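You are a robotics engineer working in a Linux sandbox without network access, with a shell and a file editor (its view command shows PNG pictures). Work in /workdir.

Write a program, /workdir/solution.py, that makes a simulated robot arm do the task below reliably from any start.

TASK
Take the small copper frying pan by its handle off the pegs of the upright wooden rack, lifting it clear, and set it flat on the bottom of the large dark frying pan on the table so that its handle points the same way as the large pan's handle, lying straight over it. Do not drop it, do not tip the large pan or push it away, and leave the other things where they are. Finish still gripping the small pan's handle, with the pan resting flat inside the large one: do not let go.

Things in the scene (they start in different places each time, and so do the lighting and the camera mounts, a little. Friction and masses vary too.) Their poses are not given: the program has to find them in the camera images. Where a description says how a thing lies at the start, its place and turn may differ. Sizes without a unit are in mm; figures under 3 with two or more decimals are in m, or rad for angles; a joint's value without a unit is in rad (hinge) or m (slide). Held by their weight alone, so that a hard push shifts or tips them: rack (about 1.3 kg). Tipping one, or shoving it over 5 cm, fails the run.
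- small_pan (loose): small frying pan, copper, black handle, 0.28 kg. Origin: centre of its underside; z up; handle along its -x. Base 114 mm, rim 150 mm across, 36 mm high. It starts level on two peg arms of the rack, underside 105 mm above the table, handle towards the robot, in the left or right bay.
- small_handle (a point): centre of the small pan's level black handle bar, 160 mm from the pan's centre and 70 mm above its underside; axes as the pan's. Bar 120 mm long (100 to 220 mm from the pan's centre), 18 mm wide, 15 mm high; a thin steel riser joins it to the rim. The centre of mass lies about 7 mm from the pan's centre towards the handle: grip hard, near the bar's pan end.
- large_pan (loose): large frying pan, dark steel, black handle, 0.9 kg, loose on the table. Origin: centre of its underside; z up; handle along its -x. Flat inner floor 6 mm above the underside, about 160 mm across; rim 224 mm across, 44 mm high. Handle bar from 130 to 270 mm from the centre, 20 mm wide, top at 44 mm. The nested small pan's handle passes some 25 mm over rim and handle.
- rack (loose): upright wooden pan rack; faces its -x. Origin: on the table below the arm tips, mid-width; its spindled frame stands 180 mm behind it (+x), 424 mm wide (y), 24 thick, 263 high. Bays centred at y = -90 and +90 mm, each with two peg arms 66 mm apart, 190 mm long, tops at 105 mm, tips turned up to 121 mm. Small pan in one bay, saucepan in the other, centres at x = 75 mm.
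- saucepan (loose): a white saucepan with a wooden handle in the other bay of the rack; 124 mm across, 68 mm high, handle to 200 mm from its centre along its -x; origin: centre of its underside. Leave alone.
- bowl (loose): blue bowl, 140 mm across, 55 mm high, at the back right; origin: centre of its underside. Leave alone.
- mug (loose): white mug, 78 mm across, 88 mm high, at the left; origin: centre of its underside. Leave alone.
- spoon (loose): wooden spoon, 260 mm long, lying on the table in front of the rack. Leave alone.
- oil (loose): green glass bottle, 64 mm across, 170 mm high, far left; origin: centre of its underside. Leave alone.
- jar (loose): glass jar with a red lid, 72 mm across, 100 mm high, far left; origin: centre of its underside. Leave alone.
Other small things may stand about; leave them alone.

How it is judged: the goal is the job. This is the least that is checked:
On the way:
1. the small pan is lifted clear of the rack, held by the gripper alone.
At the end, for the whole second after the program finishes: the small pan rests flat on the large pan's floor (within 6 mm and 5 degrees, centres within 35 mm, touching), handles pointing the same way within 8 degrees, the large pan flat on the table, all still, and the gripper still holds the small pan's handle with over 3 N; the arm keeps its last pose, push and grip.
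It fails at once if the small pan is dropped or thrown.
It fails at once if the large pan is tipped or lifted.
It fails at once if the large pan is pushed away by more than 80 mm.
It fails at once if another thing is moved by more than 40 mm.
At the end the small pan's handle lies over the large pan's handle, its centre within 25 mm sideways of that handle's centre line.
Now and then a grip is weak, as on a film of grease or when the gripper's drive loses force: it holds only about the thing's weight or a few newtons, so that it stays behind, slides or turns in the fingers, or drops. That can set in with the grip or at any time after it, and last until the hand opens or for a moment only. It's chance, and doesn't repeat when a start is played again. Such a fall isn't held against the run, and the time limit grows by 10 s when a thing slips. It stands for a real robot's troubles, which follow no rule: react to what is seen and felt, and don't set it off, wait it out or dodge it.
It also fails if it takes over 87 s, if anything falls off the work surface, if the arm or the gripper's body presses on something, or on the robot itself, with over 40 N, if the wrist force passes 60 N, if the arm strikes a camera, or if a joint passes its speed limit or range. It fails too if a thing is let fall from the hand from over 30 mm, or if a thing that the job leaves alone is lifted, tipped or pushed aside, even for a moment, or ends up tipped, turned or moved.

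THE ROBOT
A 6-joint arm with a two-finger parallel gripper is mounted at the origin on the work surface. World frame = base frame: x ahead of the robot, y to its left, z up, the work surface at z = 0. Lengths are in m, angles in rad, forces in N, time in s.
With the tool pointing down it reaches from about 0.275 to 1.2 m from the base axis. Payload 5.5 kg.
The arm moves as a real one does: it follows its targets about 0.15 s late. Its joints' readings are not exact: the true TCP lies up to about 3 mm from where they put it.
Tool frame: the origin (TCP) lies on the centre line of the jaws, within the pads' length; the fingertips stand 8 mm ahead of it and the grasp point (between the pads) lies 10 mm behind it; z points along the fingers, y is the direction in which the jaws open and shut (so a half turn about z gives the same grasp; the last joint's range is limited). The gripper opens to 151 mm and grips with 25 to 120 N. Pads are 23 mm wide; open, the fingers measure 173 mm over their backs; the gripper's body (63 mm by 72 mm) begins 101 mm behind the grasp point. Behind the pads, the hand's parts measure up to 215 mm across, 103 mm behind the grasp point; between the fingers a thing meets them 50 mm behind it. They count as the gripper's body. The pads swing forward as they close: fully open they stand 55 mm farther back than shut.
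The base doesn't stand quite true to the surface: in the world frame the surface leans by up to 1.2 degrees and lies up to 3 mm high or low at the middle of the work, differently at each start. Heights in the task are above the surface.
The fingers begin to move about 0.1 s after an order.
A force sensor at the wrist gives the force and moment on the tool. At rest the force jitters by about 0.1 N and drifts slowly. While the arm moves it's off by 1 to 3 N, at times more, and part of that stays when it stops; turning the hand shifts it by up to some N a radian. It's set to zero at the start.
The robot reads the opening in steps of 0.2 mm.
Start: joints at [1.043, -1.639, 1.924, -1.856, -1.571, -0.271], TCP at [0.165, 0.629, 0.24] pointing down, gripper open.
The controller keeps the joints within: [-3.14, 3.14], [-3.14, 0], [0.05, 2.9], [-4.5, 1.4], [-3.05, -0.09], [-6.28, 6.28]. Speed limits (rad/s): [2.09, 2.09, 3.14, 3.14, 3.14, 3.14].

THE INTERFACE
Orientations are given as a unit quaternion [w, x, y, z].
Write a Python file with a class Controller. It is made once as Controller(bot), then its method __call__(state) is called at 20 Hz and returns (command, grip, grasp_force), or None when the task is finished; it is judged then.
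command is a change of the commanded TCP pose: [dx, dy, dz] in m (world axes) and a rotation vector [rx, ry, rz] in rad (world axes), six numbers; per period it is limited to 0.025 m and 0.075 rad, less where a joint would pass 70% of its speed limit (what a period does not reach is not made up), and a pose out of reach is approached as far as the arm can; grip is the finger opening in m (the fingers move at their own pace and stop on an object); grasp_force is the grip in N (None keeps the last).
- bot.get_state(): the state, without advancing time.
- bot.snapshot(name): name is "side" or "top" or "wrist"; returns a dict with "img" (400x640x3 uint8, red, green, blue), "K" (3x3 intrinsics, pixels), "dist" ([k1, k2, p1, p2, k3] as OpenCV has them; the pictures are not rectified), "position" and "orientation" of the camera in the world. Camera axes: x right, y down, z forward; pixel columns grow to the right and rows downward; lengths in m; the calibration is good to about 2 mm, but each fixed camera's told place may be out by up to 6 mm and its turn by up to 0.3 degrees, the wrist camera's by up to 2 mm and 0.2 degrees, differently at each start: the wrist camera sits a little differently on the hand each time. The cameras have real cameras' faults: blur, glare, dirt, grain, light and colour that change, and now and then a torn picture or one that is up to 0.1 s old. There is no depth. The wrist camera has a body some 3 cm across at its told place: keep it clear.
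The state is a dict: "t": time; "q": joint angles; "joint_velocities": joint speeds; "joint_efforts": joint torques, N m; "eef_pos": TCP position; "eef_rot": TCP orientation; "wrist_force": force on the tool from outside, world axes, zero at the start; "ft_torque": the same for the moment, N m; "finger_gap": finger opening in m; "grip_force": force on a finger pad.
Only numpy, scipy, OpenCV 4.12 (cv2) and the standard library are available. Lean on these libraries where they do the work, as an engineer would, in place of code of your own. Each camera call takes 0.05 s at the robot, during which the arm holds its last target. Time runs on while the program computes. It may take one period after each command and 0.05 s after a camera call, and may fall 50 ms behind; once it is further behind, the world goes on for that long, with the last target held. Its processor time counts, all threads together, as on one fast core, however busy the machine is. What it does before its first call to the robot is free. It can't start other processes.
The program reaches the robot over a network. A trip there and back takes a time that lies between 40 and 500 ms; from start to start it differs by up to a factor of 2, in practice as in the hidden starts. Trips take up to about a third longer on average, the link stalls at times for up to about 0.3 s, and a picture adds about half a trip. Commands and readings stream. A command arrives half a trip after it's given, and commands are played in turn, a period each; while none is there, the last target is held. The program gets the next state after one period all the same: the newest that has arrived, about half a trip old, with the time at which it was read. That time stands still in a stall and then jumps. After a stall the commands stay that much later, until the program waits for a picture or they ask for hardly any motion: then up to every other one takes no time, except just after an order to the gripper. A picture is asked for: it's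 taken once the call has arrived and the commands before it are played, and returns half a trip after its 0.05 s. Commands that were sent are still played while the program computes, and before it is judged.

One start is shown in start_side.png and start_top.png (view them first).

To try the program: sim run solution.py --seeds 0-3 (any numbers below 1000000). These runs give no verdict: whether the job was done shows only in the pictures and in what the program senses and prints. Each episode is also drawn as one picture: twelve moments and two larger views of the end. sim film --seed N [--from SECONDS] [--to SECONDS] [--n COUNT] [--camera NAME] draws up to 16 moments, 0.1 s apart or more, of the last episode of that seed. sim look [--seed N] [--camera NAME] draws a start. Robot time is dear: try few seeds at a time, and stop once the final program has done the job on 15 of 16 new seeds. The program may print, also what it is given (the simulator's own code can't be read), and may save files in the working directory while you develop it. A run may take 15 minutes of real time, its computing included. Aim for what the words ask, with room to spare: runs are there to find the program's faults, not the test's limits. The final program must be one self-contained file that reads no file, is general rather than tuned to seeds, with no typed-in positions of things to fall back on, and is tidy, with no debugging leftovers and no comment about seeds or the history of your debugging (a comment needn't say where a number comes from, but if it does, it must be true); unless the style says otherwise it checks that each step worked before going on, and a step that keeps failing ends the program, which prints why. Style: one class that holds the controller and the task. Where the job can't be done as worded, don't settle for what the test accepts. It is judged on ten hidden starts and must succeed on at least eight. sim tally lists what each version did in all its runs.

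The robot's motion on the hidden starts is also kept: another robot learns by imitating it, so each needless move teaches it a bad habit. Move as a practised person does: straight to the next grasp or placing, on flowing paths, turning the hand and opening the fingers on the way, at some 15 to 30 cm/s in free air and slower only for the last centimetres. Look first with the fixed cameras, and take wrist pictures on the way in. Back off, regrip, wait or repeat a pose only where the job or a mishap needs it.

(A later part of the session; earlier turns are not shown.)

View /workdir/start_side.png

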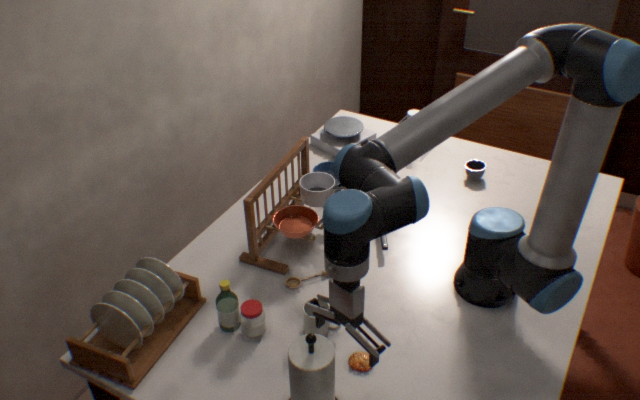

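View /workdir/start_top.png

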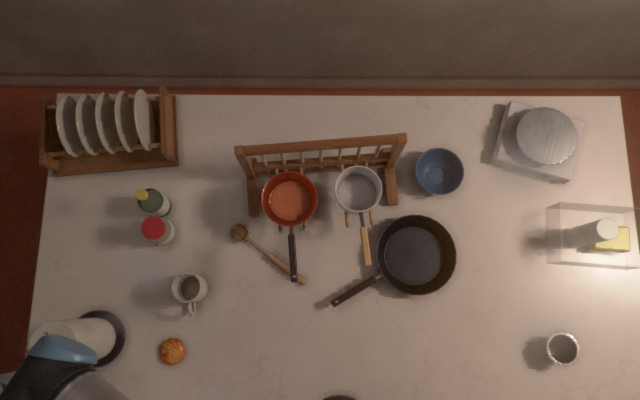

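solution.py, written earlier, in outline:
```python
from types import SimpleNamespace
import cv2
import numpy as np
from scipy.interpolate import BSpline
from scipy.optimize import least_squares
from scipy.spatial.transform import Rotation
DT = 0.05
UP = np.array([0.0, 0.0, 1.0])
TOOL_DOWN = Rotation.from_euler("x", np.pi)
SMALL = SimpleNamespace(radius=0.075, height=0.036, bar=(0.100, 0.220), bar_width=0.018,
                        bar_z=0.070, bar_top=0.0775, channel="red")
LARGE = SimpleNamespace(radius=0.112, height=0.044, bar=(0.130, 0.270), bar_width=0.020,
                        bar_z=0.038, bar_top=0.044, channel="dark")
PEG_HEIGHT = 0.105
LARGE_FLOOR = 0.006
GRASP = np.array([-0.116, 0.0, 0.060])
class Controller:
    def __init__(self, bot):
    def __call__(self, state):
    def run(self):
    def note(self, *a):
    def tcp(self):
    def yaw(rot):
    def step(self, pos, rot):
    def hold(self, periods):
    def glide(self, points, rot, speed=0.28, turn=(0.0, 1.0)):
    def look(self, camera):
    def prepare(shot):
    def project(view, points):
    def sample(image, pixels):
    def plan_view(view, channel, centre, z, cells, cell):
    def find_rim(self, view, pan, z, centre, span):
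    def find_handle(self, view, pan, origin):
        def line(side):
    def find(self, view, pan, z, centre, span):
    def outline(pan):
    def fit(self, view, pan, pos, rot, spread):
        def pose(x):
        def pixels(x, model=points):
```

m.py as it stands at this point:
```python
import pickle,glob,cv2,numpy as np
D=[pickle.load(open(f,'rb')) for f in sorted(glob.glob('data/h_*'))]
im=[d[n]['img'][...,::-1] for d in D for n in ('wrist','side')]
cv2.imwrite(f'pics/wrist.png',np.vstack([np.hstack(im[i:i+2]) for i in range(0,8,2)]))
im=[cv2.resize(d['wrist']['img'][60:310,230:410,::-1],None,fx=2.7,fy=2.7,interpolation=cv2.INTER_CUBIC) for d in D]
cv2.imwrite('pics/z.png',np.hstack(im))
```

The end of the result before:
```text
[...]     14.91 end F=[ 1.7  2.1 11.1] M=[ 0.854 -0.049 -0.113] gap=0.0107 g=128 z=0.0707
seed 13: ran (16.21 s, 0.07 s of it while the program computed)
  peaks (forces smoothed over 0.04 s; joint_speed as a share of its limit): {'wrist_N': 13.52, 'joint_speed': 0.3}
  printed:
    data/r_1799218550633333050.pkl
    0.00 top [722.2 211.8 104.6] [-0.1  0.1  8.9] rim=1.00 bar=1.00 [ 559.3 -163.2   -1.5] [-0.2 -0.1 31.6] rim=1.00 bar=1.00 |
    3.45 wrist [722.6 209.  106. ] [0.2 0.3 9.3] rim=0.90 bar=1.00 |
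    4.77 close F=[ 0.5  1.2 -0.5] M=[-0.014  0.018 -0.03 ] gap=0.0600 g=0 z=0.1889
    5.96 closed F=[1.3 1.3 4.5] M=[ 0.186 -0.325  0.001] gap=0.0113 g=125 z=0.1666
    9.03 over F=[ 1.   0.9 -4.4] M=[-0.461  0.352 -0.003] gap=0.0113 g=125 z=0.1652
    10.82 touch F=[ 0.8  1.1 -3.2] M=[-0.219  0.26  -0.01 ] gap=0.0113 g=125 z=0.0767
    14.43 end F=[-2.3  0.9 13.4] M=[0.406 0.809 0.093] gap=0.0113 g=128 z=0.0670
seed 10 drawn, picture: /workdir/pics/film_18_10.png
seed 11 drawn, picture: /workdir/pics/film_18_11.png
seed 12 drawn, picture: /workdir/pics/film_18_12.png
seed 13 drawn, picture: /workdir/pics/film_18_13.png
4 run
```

```bash
cd /workdir; python3 -c "import matplotlib" ; cat > pl.py <<'E'
import pickle,sys,glob,numpy as np,cv2
from scipy.spatial.transform import Rotation as R
def panel(t,ys,title,notes,W=950,H=200):
    im=np.full((H,W,3),255,np.uint8); ys=np.array(ys); lo,hi=ys.min(),ys.max()+1e-6
    X=lambda t_:(50+(t_-t[0])/(t[-1]-t[0])*(W-55)); Y=lambda y:(H-15-(y-lo)/(hi-lo)*(H-30))
    for v in np.linspace(lo,hi,6): cv2.line(im,(50,int(Y(v))),(W,int(Y(v))),(225,)*3); cv2.putText(im,'%.3g'%v,(0,int(Y(v))+4),0,.38,0)
    for v in np.arange(np.ceil(t[0]),t[-1]): cv2.line(im,(int(X(v)),0),(int(X(v)),H),(225,)*3); cv2.putText(im,'%d'%v,(int(X(v)),H-2),0,.38,0)
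    for y,c in zip(ys,[(0,0,255),(0,160,0),(255,0,0),(0,0,0)]): cv2.polylines(im,[np.c_[X(t),Y(y)].astype(np.int32)],False,c,1,cv2.LINE_AA)
    cv2.putText(im,title,(60,12),0,.45,0); return im
cols=[]
for f in sys.argv[1:]:
    L=pickle.load(open(f,'rb')); S=L['st']; g=lambda k:np.array([s[k] for s in S]); t=g('t'); r=R.from_quat(g('eef_rot'),scalar_first=True)
    v=np.linalg.norm(np.diff(g('eef_pos'),axis=0,prepend=g('eef_pos')[:1]),axis=1)/np.maximum(np.diff(t,prepend=0),.01)
    cols.append(np.vstack([panel(t,r.inv().apply(g('wrist_force')).T,'F tool',0),panel(t,r.inv().apply(g('ft_torque')).T,'M tool',0),panel(t,[g('eef_pos')[:,2],g('cmd')[:,2],v],'z cmd v',0),panel(t,[g('finger_gap')*1000,g('grip_force')],'gap, grip',0)]))
if len(cols)%2 and len(cols)>1: cols.append(cols[0]*0)
cv2.imwrite('pics/plot.png',np.vstack([np.hstack(cols[i:i+2]) for i in range(0,len(cols),2)]))
E
python3 pl.py data/r_*; python3 -c "
import pickle,glob,cv2,numpy as np
rows=[np.hstack([s[1]['img'][:,120:540,::-1] for s in pickle.load(open(f,'rb'))['shots'][1:]]) for f in sorted(glob.glob('data/r_*'))]
cv2.imwrite('pics/z.png',np.vstack(rows))"
```

View /workdir/pics/plot.png

View /workdir/pics/z.png

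View /workdir/pics/film_18_12.png

```text
Traceback (most recent call last):
  File "<string>", line 1, in <module>
    import matplotlib
ModuleNotFoundError: No module named 'matplotlib'
```

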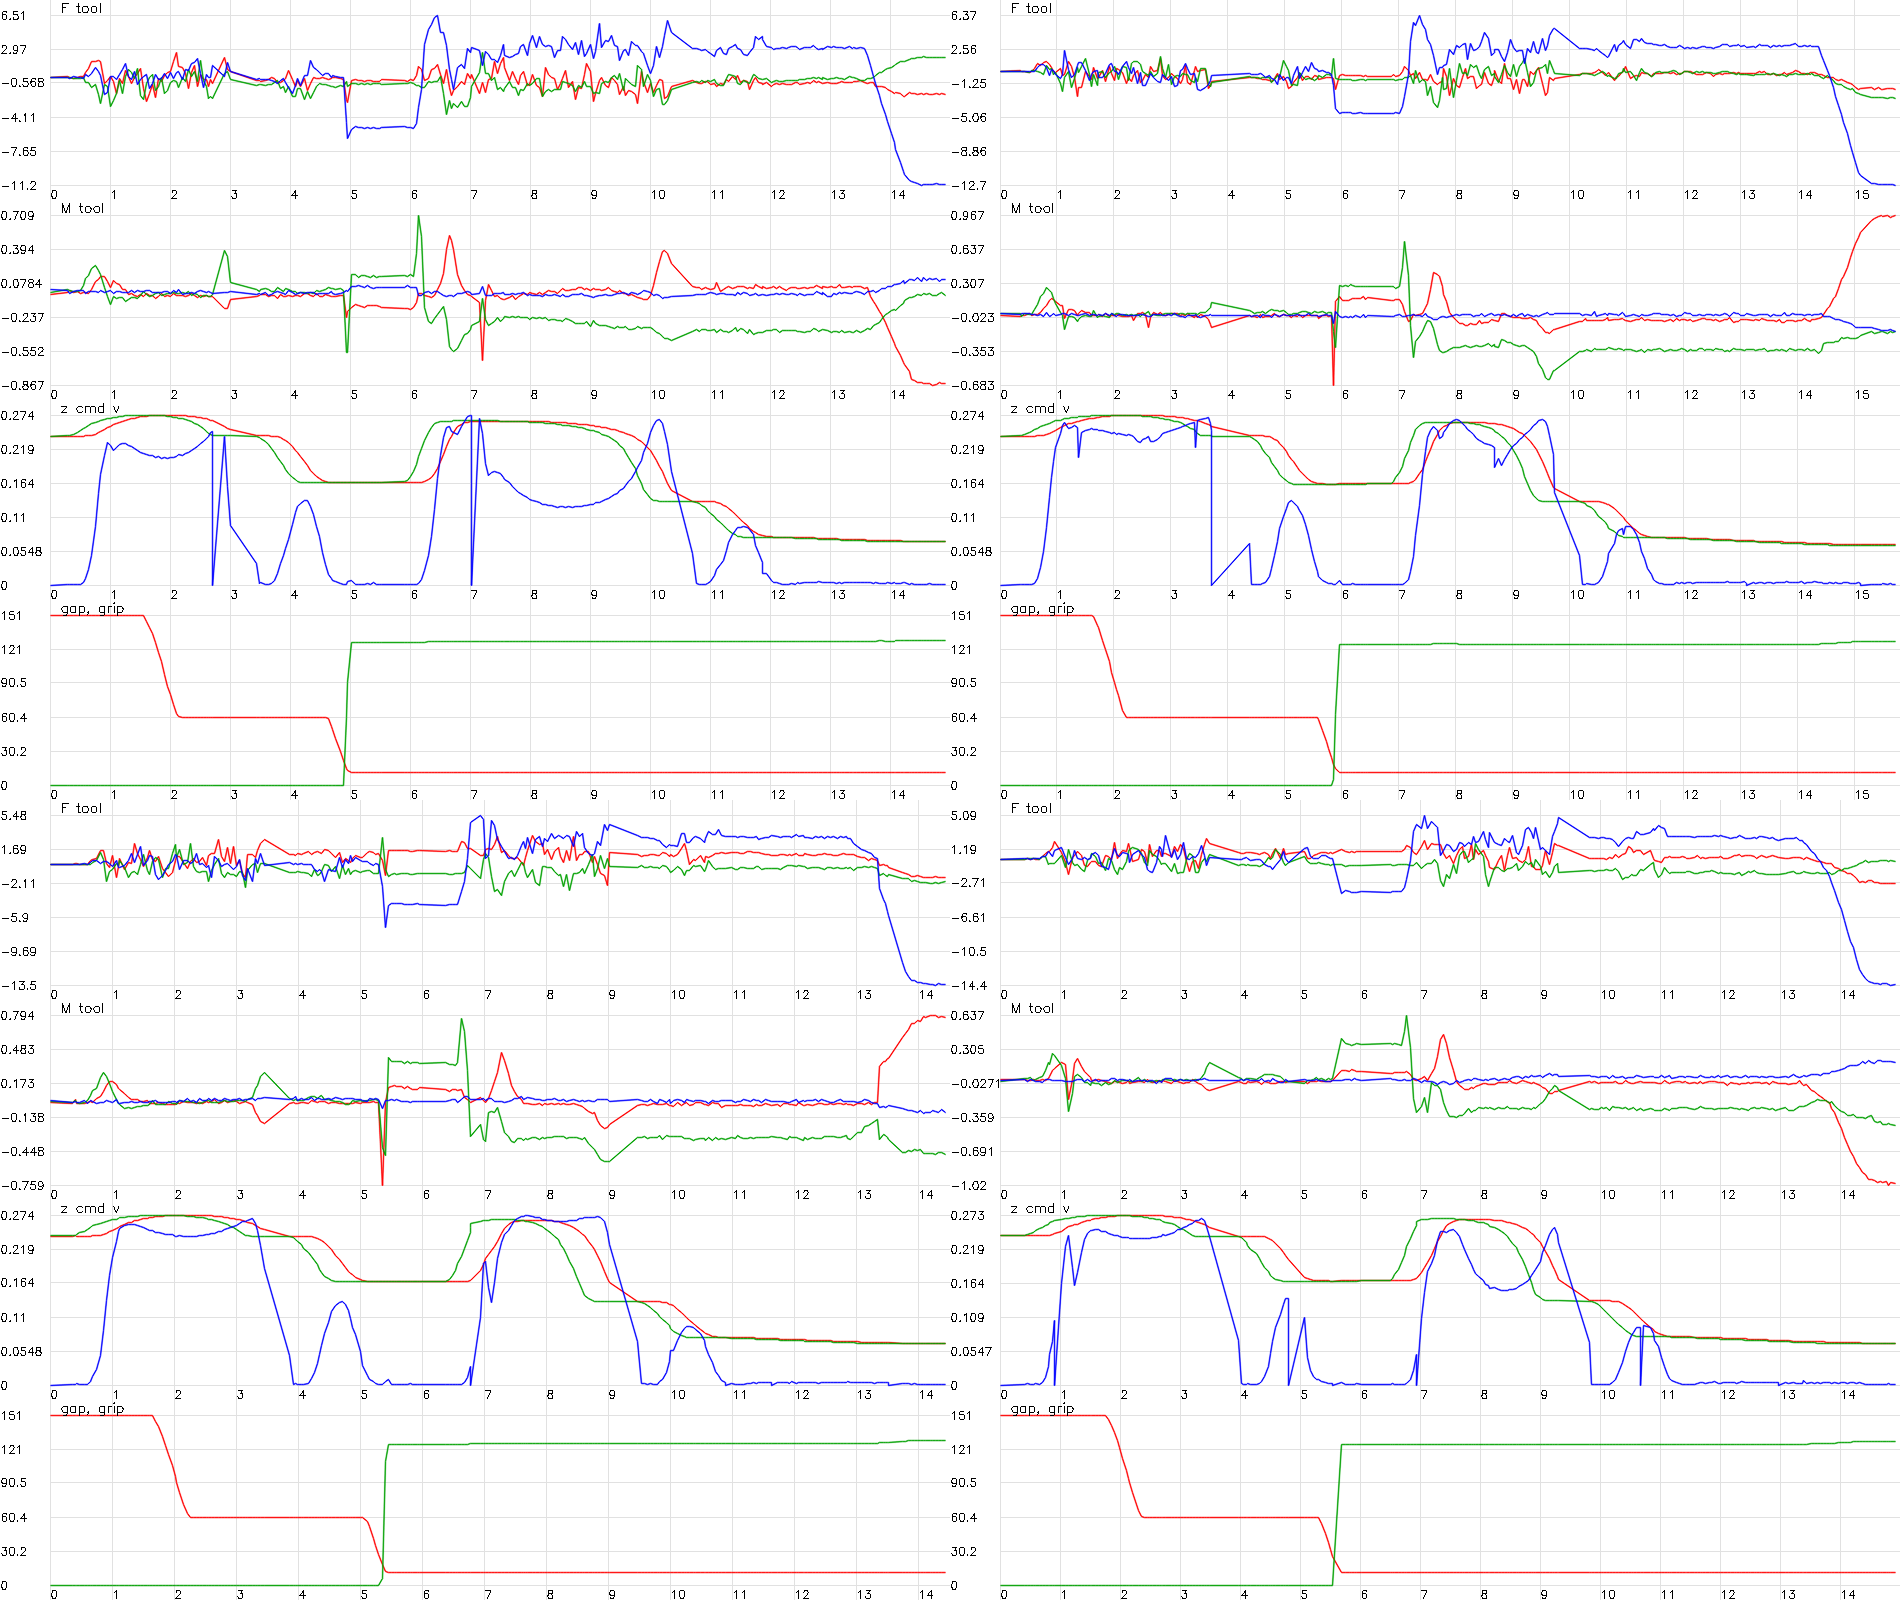

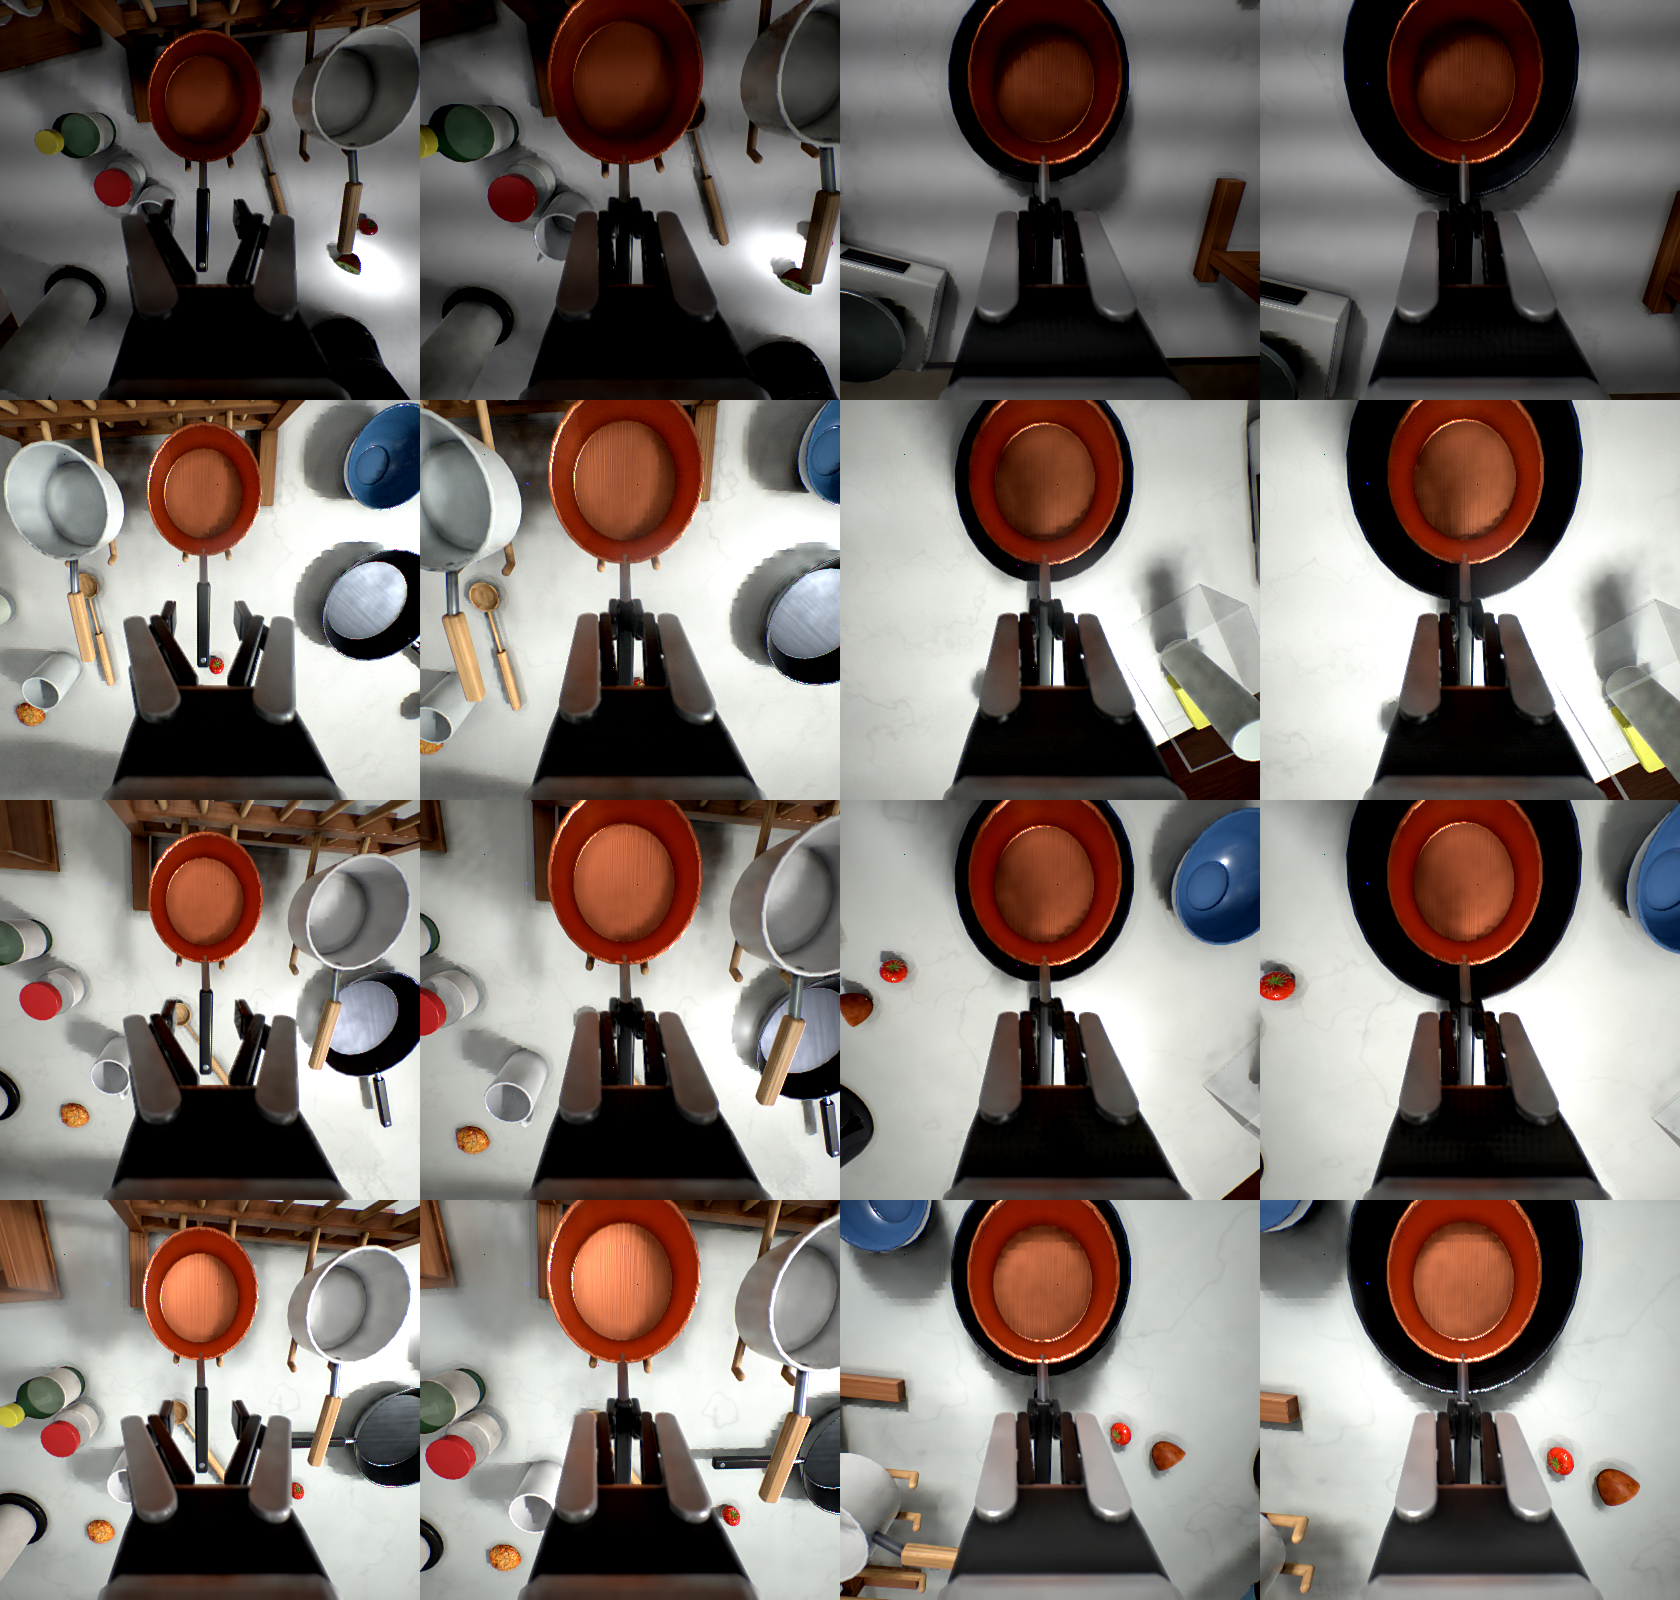

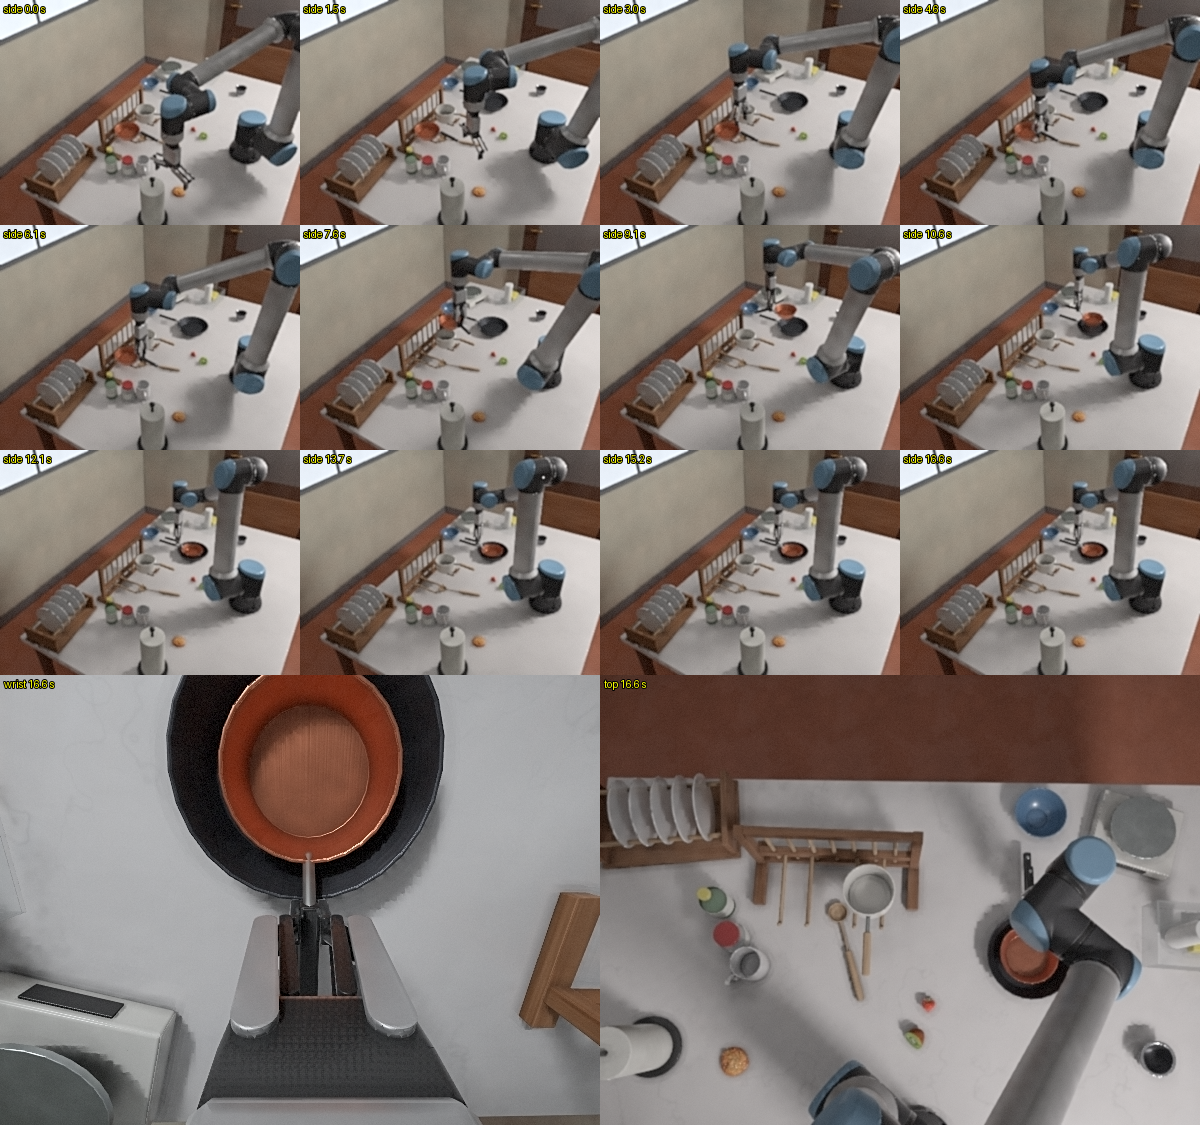

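```bash
cd /workdir; cat > cop.py <<'E'
import pickle,sys,numpy as np
from solution import *
np.set_printoptions(precision=2,suppress=True,linewidth=200)
c=Controller(None)
for f in sys.argv[1:]:
    L=pickle.load(open(f,'rb')); S=L['st']; g=lambda k:np.array([s[k] for s in S]); t=g('t'); r=Rotation.from_quat(g('eef_rot'),scalar_first=True)
    r=r*TOOL_DOWN; F=r.inv().apply(g('wrist_force'));M=r.inv().apply(g('ft_torque'))
    t0=[a for a,b in L['notes'] if b=='touch'][0]; i0=np.searchsorted(t,t0)
    F=F-F[i0:i0+10].mean(0);M=M-M[i0:i0+10].mean(0);h=-0.335
    print(f)
    for i in range(i0,len(t)-12,2):
        if F[i,2]>.4: print('%.2f %.1f'%(t[i],g('eef_pos')[i,2]*1e3),F[i],M[i],'cop',np.array([(h*F[i,0]-M[i,1])/F[i,2]-.116,(M[i,0]+h*F[i,1])/F[i,2]])*1e3, r[i].as_euler('xyz',degrees=True)[:2])
    for n,s,st in L['shots'][2:]:
        v=c.prepare(s); R=Rotation.from_quat(st['eef_rot'],scalar_first=True)*TOOL_DOWN
        cp=v.pos-Rotation.from_matrix(v.axes).apply([0,0,0])
        c0=pickle.load(open(sorted(__import__('glob').glob('data/p_*'))[0],'rb'))
        R0=Rotation.from_quat(c0['state']['eef_rot'],scalar_first=True); off=R0.inv().apply(c0['wrist']['position']-c0['state']['eef_pos'])
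        tcp=v.pos-(R*TOOL_DOWN).apply(off)
        p=c.fit(v,SMALL,tcp-R.apply(GRASP),R,(.01,.01,.01,.03,.05,.03))
        print(' inhand',R.inv().apply(p.pos-tcp)*1e3,(R.inv()*p.rot).as_euler('xyz',degrees=True),p.rim,p.bar,(tcp-st['eef_pos'])*1e3)
E
python3 cop.py data/r_*
```

```text
data/r_1799218550505080009.pkl
13.67 72.2 [ 0.21 -0.23  1.84] [-0.08 -0.01 -0.03] cop [-146.36   -1.9 ] [-0.02 -0.01]
13.75 72.0 [-0.22 -0.57  3.66] [-0.15 -0.05 -0.02] cop [-81.06  11.37] [-0.01  0.  ]
13.85 71.8 [-0.27 -0.82  5.75] [-0.24 -0.1  -0.05] cop [-82.72   5.56] [-0.    0.02]
13.96 71.5 [-0.56 -1.27  7.68] [-0.36 -0.16 -0.08] cop [-70.75   7.75] [0.01 0.04]
14.07 71.2 [-0.95 -1.57  9.84] [-0.51 -0.19 -0.09] cop [-64.17   1.57] [0.02 0.05]
14.17 71.0 [-0.98 -1.95 11.94] [-0.62 -0.23 -0.1 ] cop [-69.12   2.65] [0.03 0.06]
14.23 70.8 [-1.25 -2.04 13.17] [-0.71 -0.28 -0.1 ] cop [-63.12  -2.35] [0.04 0.07]
 inhand [116.58  -0.06 -59.79] [ 0.46 -1.39 -0.12] 0.7333333333333333 0.35135135135135137 [-0.01  0.05 -0.04]
 inhand [113.62   0.03 -57.57] [ 0.84  0.89 -0.5 ] 0.7833333333333333 0.4594594594594595 [-0.13  0.37  1.78]
 inhand [115.38  -0.17 -56.25] [ 0.61 -0.75 -0.43] 0.7666666666666667 0.4594594594594595 [-0.04 -0.   -0.01]
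data/r_1799218550564429308.pkl
14.43 66.6 [-0.19  0.56  1.01] [ 0.03  0.01 -0.01] cop [ -57.35 -159.37] [0.02 0.01]
14.53 66.3 [-0.54  0.41  2.73] [ 0.11 -0.07  0.02] cop [-26.11  -9.43] [0.01 0.01]
14.63 66.0 [-0.52  0.89  4.62] [ 0.21 -0.07  0.03] cop [-62.74 -18.42] [-0.    0.02]
14.73 65.7 [-0.77  1.38  6.62] [ 0.31 -0.08  0.05] cop [-64.53 -23.28] [-0.02  0.02]
14.82 65.5 [-0.81  1.56  8.53] [ 0.43 -0.11  0.06] cop [-71.21 -11.18] [-0.03  0.03]
14.93 65.2 [-1.1   1.91 11.17] [ 0.61 -0.11  0.08] cop [-72.99  -2.78] [-0.04  0.04]
15.03 65.0 [-1.55  2.29 13.07] [ 0.74 -0.11  0.12] cop [-67.42  -2.08] [-0.06  0.04]
15.11 64.8 [-1.69  2.44 14.47] [ 0.85 -0.14  0.12] cop [-67.21   2.59] [-0.07  0.06]
 inhand [115.51   0.44 -62.75] [ 1.48  1.48 -0.18] 0.6166666666666667 0.7567567567567568 [0.01 0.02 0.01]
 inhand [114.59  -1.28 -59.24] [-0.16 -0.53  0.02] 0.7833333333333333 0.5945945945945946 [0.02 0.2  1.09]
 inhand [115.71  -1.34 -55.56] [-0.63 -0.94 -0.02] 0.7666666666666667 0.5945945945945946 [-0.02 -0.   -0.02]
data/r_1799218550633333050.pkl
13.02 69.3 [-0.46 -0.06  1.05] [ 0.02 -0.05  0.02] cop [83.15 40.83] [0.03 0.01]
13.13 68.9 [-0.58 -0.19  1.57] [ 0.01 -0.11 -0.01] cop [75.45 48.15] [0.02 0.01]
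13.24 68.4 [-0.64 -0.23  1.87] [ 0.01 -0.14  0.02] cop [70.77 46.31] [0.02 0.01]
13.33 68.1 [-0.85  0.05  2.45] [ 0.03 -0.17  0.03] cop [70.04  5.72] [0.01 0.  ]
13.44 67.9 [-1.26  0.6   6.96] [ 0.4  -0.03  0.06] cop [-51.32  28.36] [-0.01 -0.  ]
13.49 67.8 [-1.48  0.85  8.33] [ 0.43 -0.    0.06] cop [-56.37  17.34] [-0.02 -0.  ]
13.51 67.7 [-1.65  0.7   8.74] [0.43 0.01 0.05] cop [-54.21  22.68] [-0.02  0.  ]
13.73 67.2 [-2.24  1.18 14.07] [0.62 0.13 0.07] cop [-71.95  16.29] [-0.07 -0.01]
13.83 67.1 [-2.45  1.15 15.59] [0.7  0.11 0.09] cop [-70.61  20.17] [-0.09 -0.01]
 inhand [116.4   -0.28 -60.92] [-0.19  0.8   0.52] 0.6333333333333333 0.5675675675675675 [0.   0.   0.01]
 inhand [114.14  -0.29 -61.58] [-0.47  1.47  0.64] 0.4666666666666667 0.5675675675675675 [0.05 0.33 1.91]
 inhand [115.11  -0.44 -57.9 ] [-1.18 -0.2   0.76] 0.6 0.5675675675675675 [0.02 0.03 0.02]
data/r_1799218550684418736.pkl
12.96 71.8 [0.02 0.25 0.43] [-0.    0.01  0.01] cop [-150.07 -203.6 ] [-0.03  0.02]
12.96 71.8 [0.02 0.25 0.43] [-0.    0.01  0.01] cop [-150.07 -203.6 ] [-0.03  0.02]
13.36 70.4 [-0.12 -0.01  0.51] [-0.02 -0.01 -0.  ] cop [-11.27 -33.28] [-0.03  0.02]
13.43 70.2 [-0.05 -0.05  0.91] [-0.02 -0.02  0.  ] cop [-70.62  -2.74] [-0.02  0.01]
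13.57 69.8 [-0.38  0.09  1.95] [-0.09 -0.06 -0.02] cop [-17.9  -59.81] [-0.01  0.01]
13.67 69.4 [-0.52  0.06  2.84] [-0.13 -0.08 -0.01] cop [-28.07 -54.5 ] [-0.01  0.  ]
13.77 69.0 [-0.76  0.08  3.93] [-0.18 -0.08 -0.04] cop [-31.41 -52.72] [-0.01 -0.  ]
13.85 68.8 [-0.75  0.2   5.25] [-0.26 -0.06 -0.05] cop [-56.12 -61.32] [ 0.   -0.01]
13.97 68.5 [-1.23 -0.19  7.54] [-0.39  0.01 -0.06] cop [-62.6  -43.68] [ 0.01 -0.02]
14.06 68.2 [-1.61 -0.42  9.58] [-0.54  0.04 -0.08] cop [-63.86 -41.03] [ 0.03 -0.03]
14.17 67.9 [-1.85 -0.6  12.04] [-0.68  0.07 -0.11] cop [-70.58 -39.57] [ 0.04 -0.04]
14.27 67.7 [-2.48 -0.86 14.05] [-0.79  0.09 -0.11] cop [-63.17 -35.54] [ 0.06 -0.05]
 inhand [116.39   1.74 -62.75] [ 1.49 -0.41 -0.45] 0.6666666666666666 0.5945945945945946 [-0.    0.04 -0.02]
 inhand [114.12   1.27 -58.95] [ 0.55 -0.47 -0.26] 0.8 0.5675675675675675 [0.05 0.2  1.7 ]
 inhand [115.94   0.65 -56.75] [ 0.36 -1.06 -0.47] 0.7666666666666667 0.6216216216216216 [ 0.05 -0.02  0.02]
```

```bash
cd /workdir; cat > cal.py <<'E'
import pickle,glob,numpy as np,cv2
from solution import *
np.set_printoptions(precision=3,suppress=True,linewidth=200)
c=Controller(None)
for f in sorted(glob.glob('data/r_*')):
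    L=pickle.load(open(f,'rb')); S=L['st']; t=np.array([s['t'] for s in S]); S=[S[i] for i in np.unique(t,return_index=True)[1]]
    g=lambda k:np.array([s[k] for s in S]); t=g('t'); r=Rotation.from_quat(g('eef_rot'),scalar_first=True)*TOOL_DOWN
    N=dict((b,a) for a,b in L['notes']); M=r.inv().apply(g('ft_torque')); P=g('eef_pos')
    A=[];Y=[]
    for i in range(5,len(t)):
        if N['closed']+1.0<t[i]<N['touch']:
            k=slice(i-4,i+1); a=2*np.polyfit(t[k]-t[i],P[k],2)[0]; A.append(np.r_[r[i-2].inv().apply(a),1]);Y.append(M[i-3:i].mean(0))
    A=np.array(A);Y=np.array(Y);x=np.linalg.lstsq(A,Y[:,1],rcond=None)[0];print(x,np.abs(Y[:,1]-A@x).max(),np.abs(Y[:,1]-x[3]).max())
    # floor circle, saucepan plan views
    v=c.prepare(L['shots'][1][1]); tp=c.prepare(L['shots'][0][1]); a=c.find(tp,SMALL,.105,(.55,0),.75); n=c.find(v,SMALL,.105,a.pos[:2],.03)
    ang=np.linspace(0,6.28,60);rr=np.arange(.044,.08,.001)
    for z in(0.003,.036):
        pts=n.pos+n.rot.apply(np.stack([np.cos(ang)[:,None]*rr,np.sin(ang)[:,None]*rr,z+0*ang[:,None]*rr],-1).reshape(-1,3))
        px=c.project(v,pts).reshape(60,-1,2)
        for ch in('red','dark'):
            d=np.gradient(c.sample(getattr(v,ch),px),axis=1).mean(0); k=slice(0,16) if z<.01 else slice(24,None)
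            print(z,ch,rr[k][0],(d[k]*100).round().astype(int))
    ims=[]
    for z in (.16,.175,.19,.205):
        v.g=L['shots'][1][1]['img'];tp.g=L['shots'][0][1]['img']; v2=c.prepare(L['shots'][2][1]);v2.g=L['shots'][2][1]['img']
        ims.append(np.dstack([c.plan_view(w,'g',n.pos[:2]+o+[-.08,-.18 if n.pos[1]>.15 else .18],z,200,.001)[...,0] for w,o in((v,0),(v2,0),(tp,(a.pos-n.pos)[:2]))]))
    cv2.imwrite('pics/s_%s.png'%f[-8:-4],np.hstack(ims))
cv2.imwrite('pics/z.png',np.vstack([cv2.imread(f) for f in glob.glob('pics/s_*')]))
E
python3 cal.py
```

View /workdir/pics/z.png

```text
[ 0.56  -0.02   0.065  0.317] 0.06928941891525836 0.22661165250556314
0.003 red 0.044 [ 1  1  0  0 -1 -1 -1 -2 -4 -5 -4 -1  3  6  7  7]
0.003 dark 0.044 [ 5  5  4  4  4  3  3  2  0 -2  0  7 11  7  1 -2]
0.036 red 0.06800000000000002 [ -5  -8  -8  -5  -4 -11 -26 -32 -23 -10  -4  -2]
0.036 dark 0.06800000000000002 [ -5 -12 -16 -13  -6  -3  -5 -10 -10  -5   0   1]
[ 0.528 -0.015  0.062  0.317] 0.10987119495518594 0.3062019229525647
0.003 red 0.044 [ 1  1  1  1  1  1  1  1  1  2  7 17 23 18  7  1]
0.003 dark 0.044 [ 3  3  3  3  3  3  3  3  2  2  8 18 22 15  2 -4]
0.036 red 0.06800000000000002 [ -5 -11 -17 -17 -14 -14 -17 -17 -10  -4  -1   0]
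0.036 dark 0.06800000000000002 [ -3 -10 -19 -20 -14  -8  -7  -6  -3  -1  -2  -3]
[0.491 0.005 0.017 0.321] 0.219133400626143 0.24330078564891955
0.003 red 0.044 [ 1  1  1  1  1  1  2  2  4  9 16 23 24 18  8  2]
0.003 dark 0.044 [ 3  3  3  3  3  3  4  4  7 11 18 24 22 13  3 -4]
0.036 red 0.06800000000000002 [-11 -18 -20 -18 -17 -20 -23 -18 -10  -3  -1  -1]
0.036 dark 0.06800000000000002 [-10 -18 -21 -18 -11  -4  -4  -4  -3  -1   0   0]
[ 0.435  0.034 -0.016  0.269] 0.18883808765819346 0.22543113787077013
0.003 red 0.044 [ 1  1  1  1  1  1  1  1  2  6 15 24 25 18  9  2]
0.003 dark 0.044 [ 3  3  3  3  3  3  3  3  5 10 18 25 23 13  3 -3]
0.036 red 0.06800000000000002 [ -8 -17 -23 -22 -16 -14 -17 -16  -8  -3  -2  -1]
0.036 dark 0.06800000000000002 [ -6 -15 -23 -23 -15  -3   1  -1  -1  -1  -2  -2]
```

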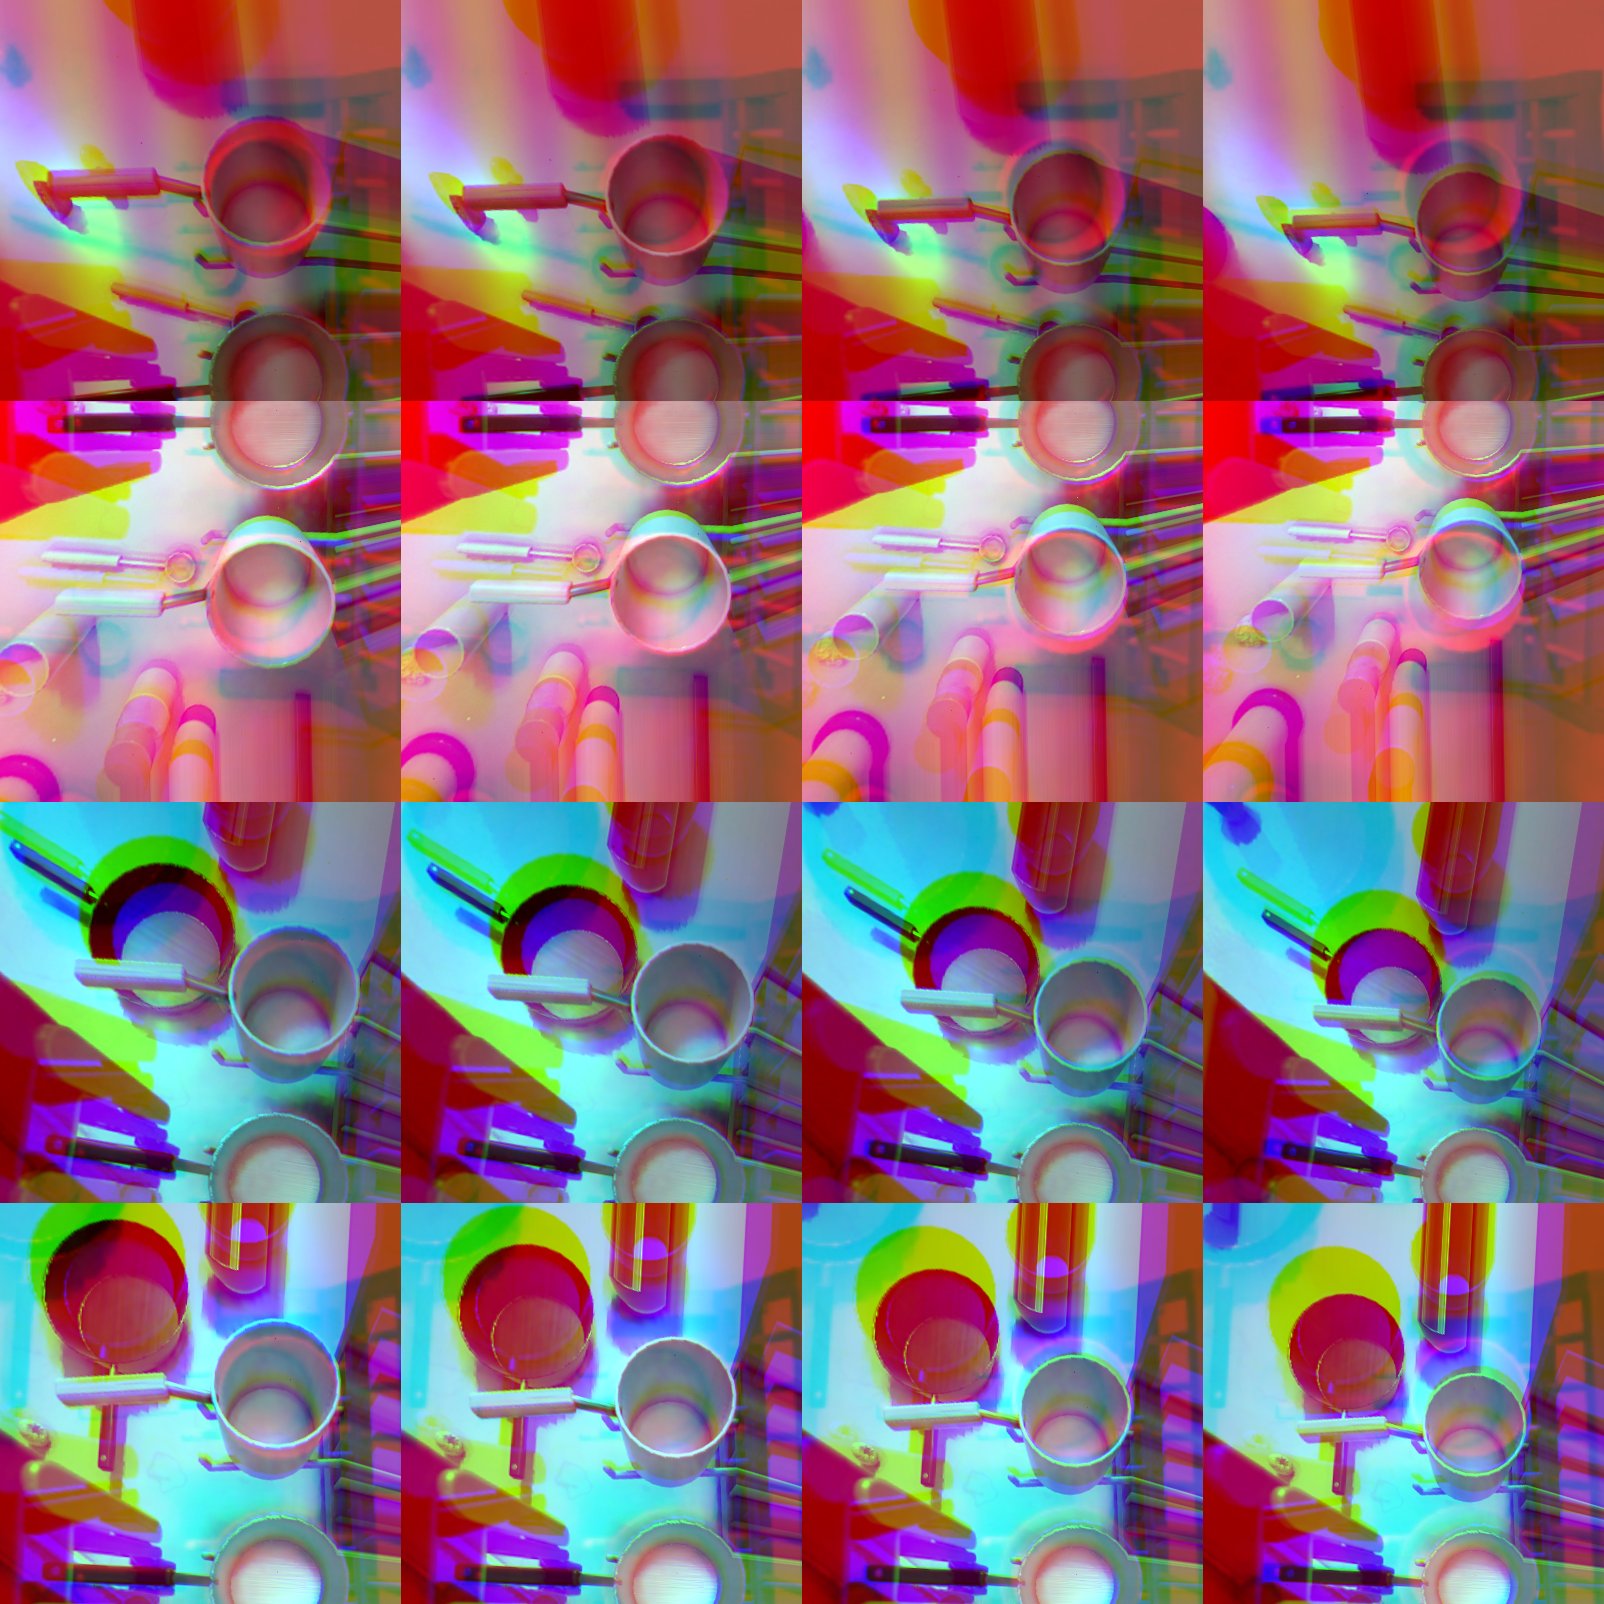

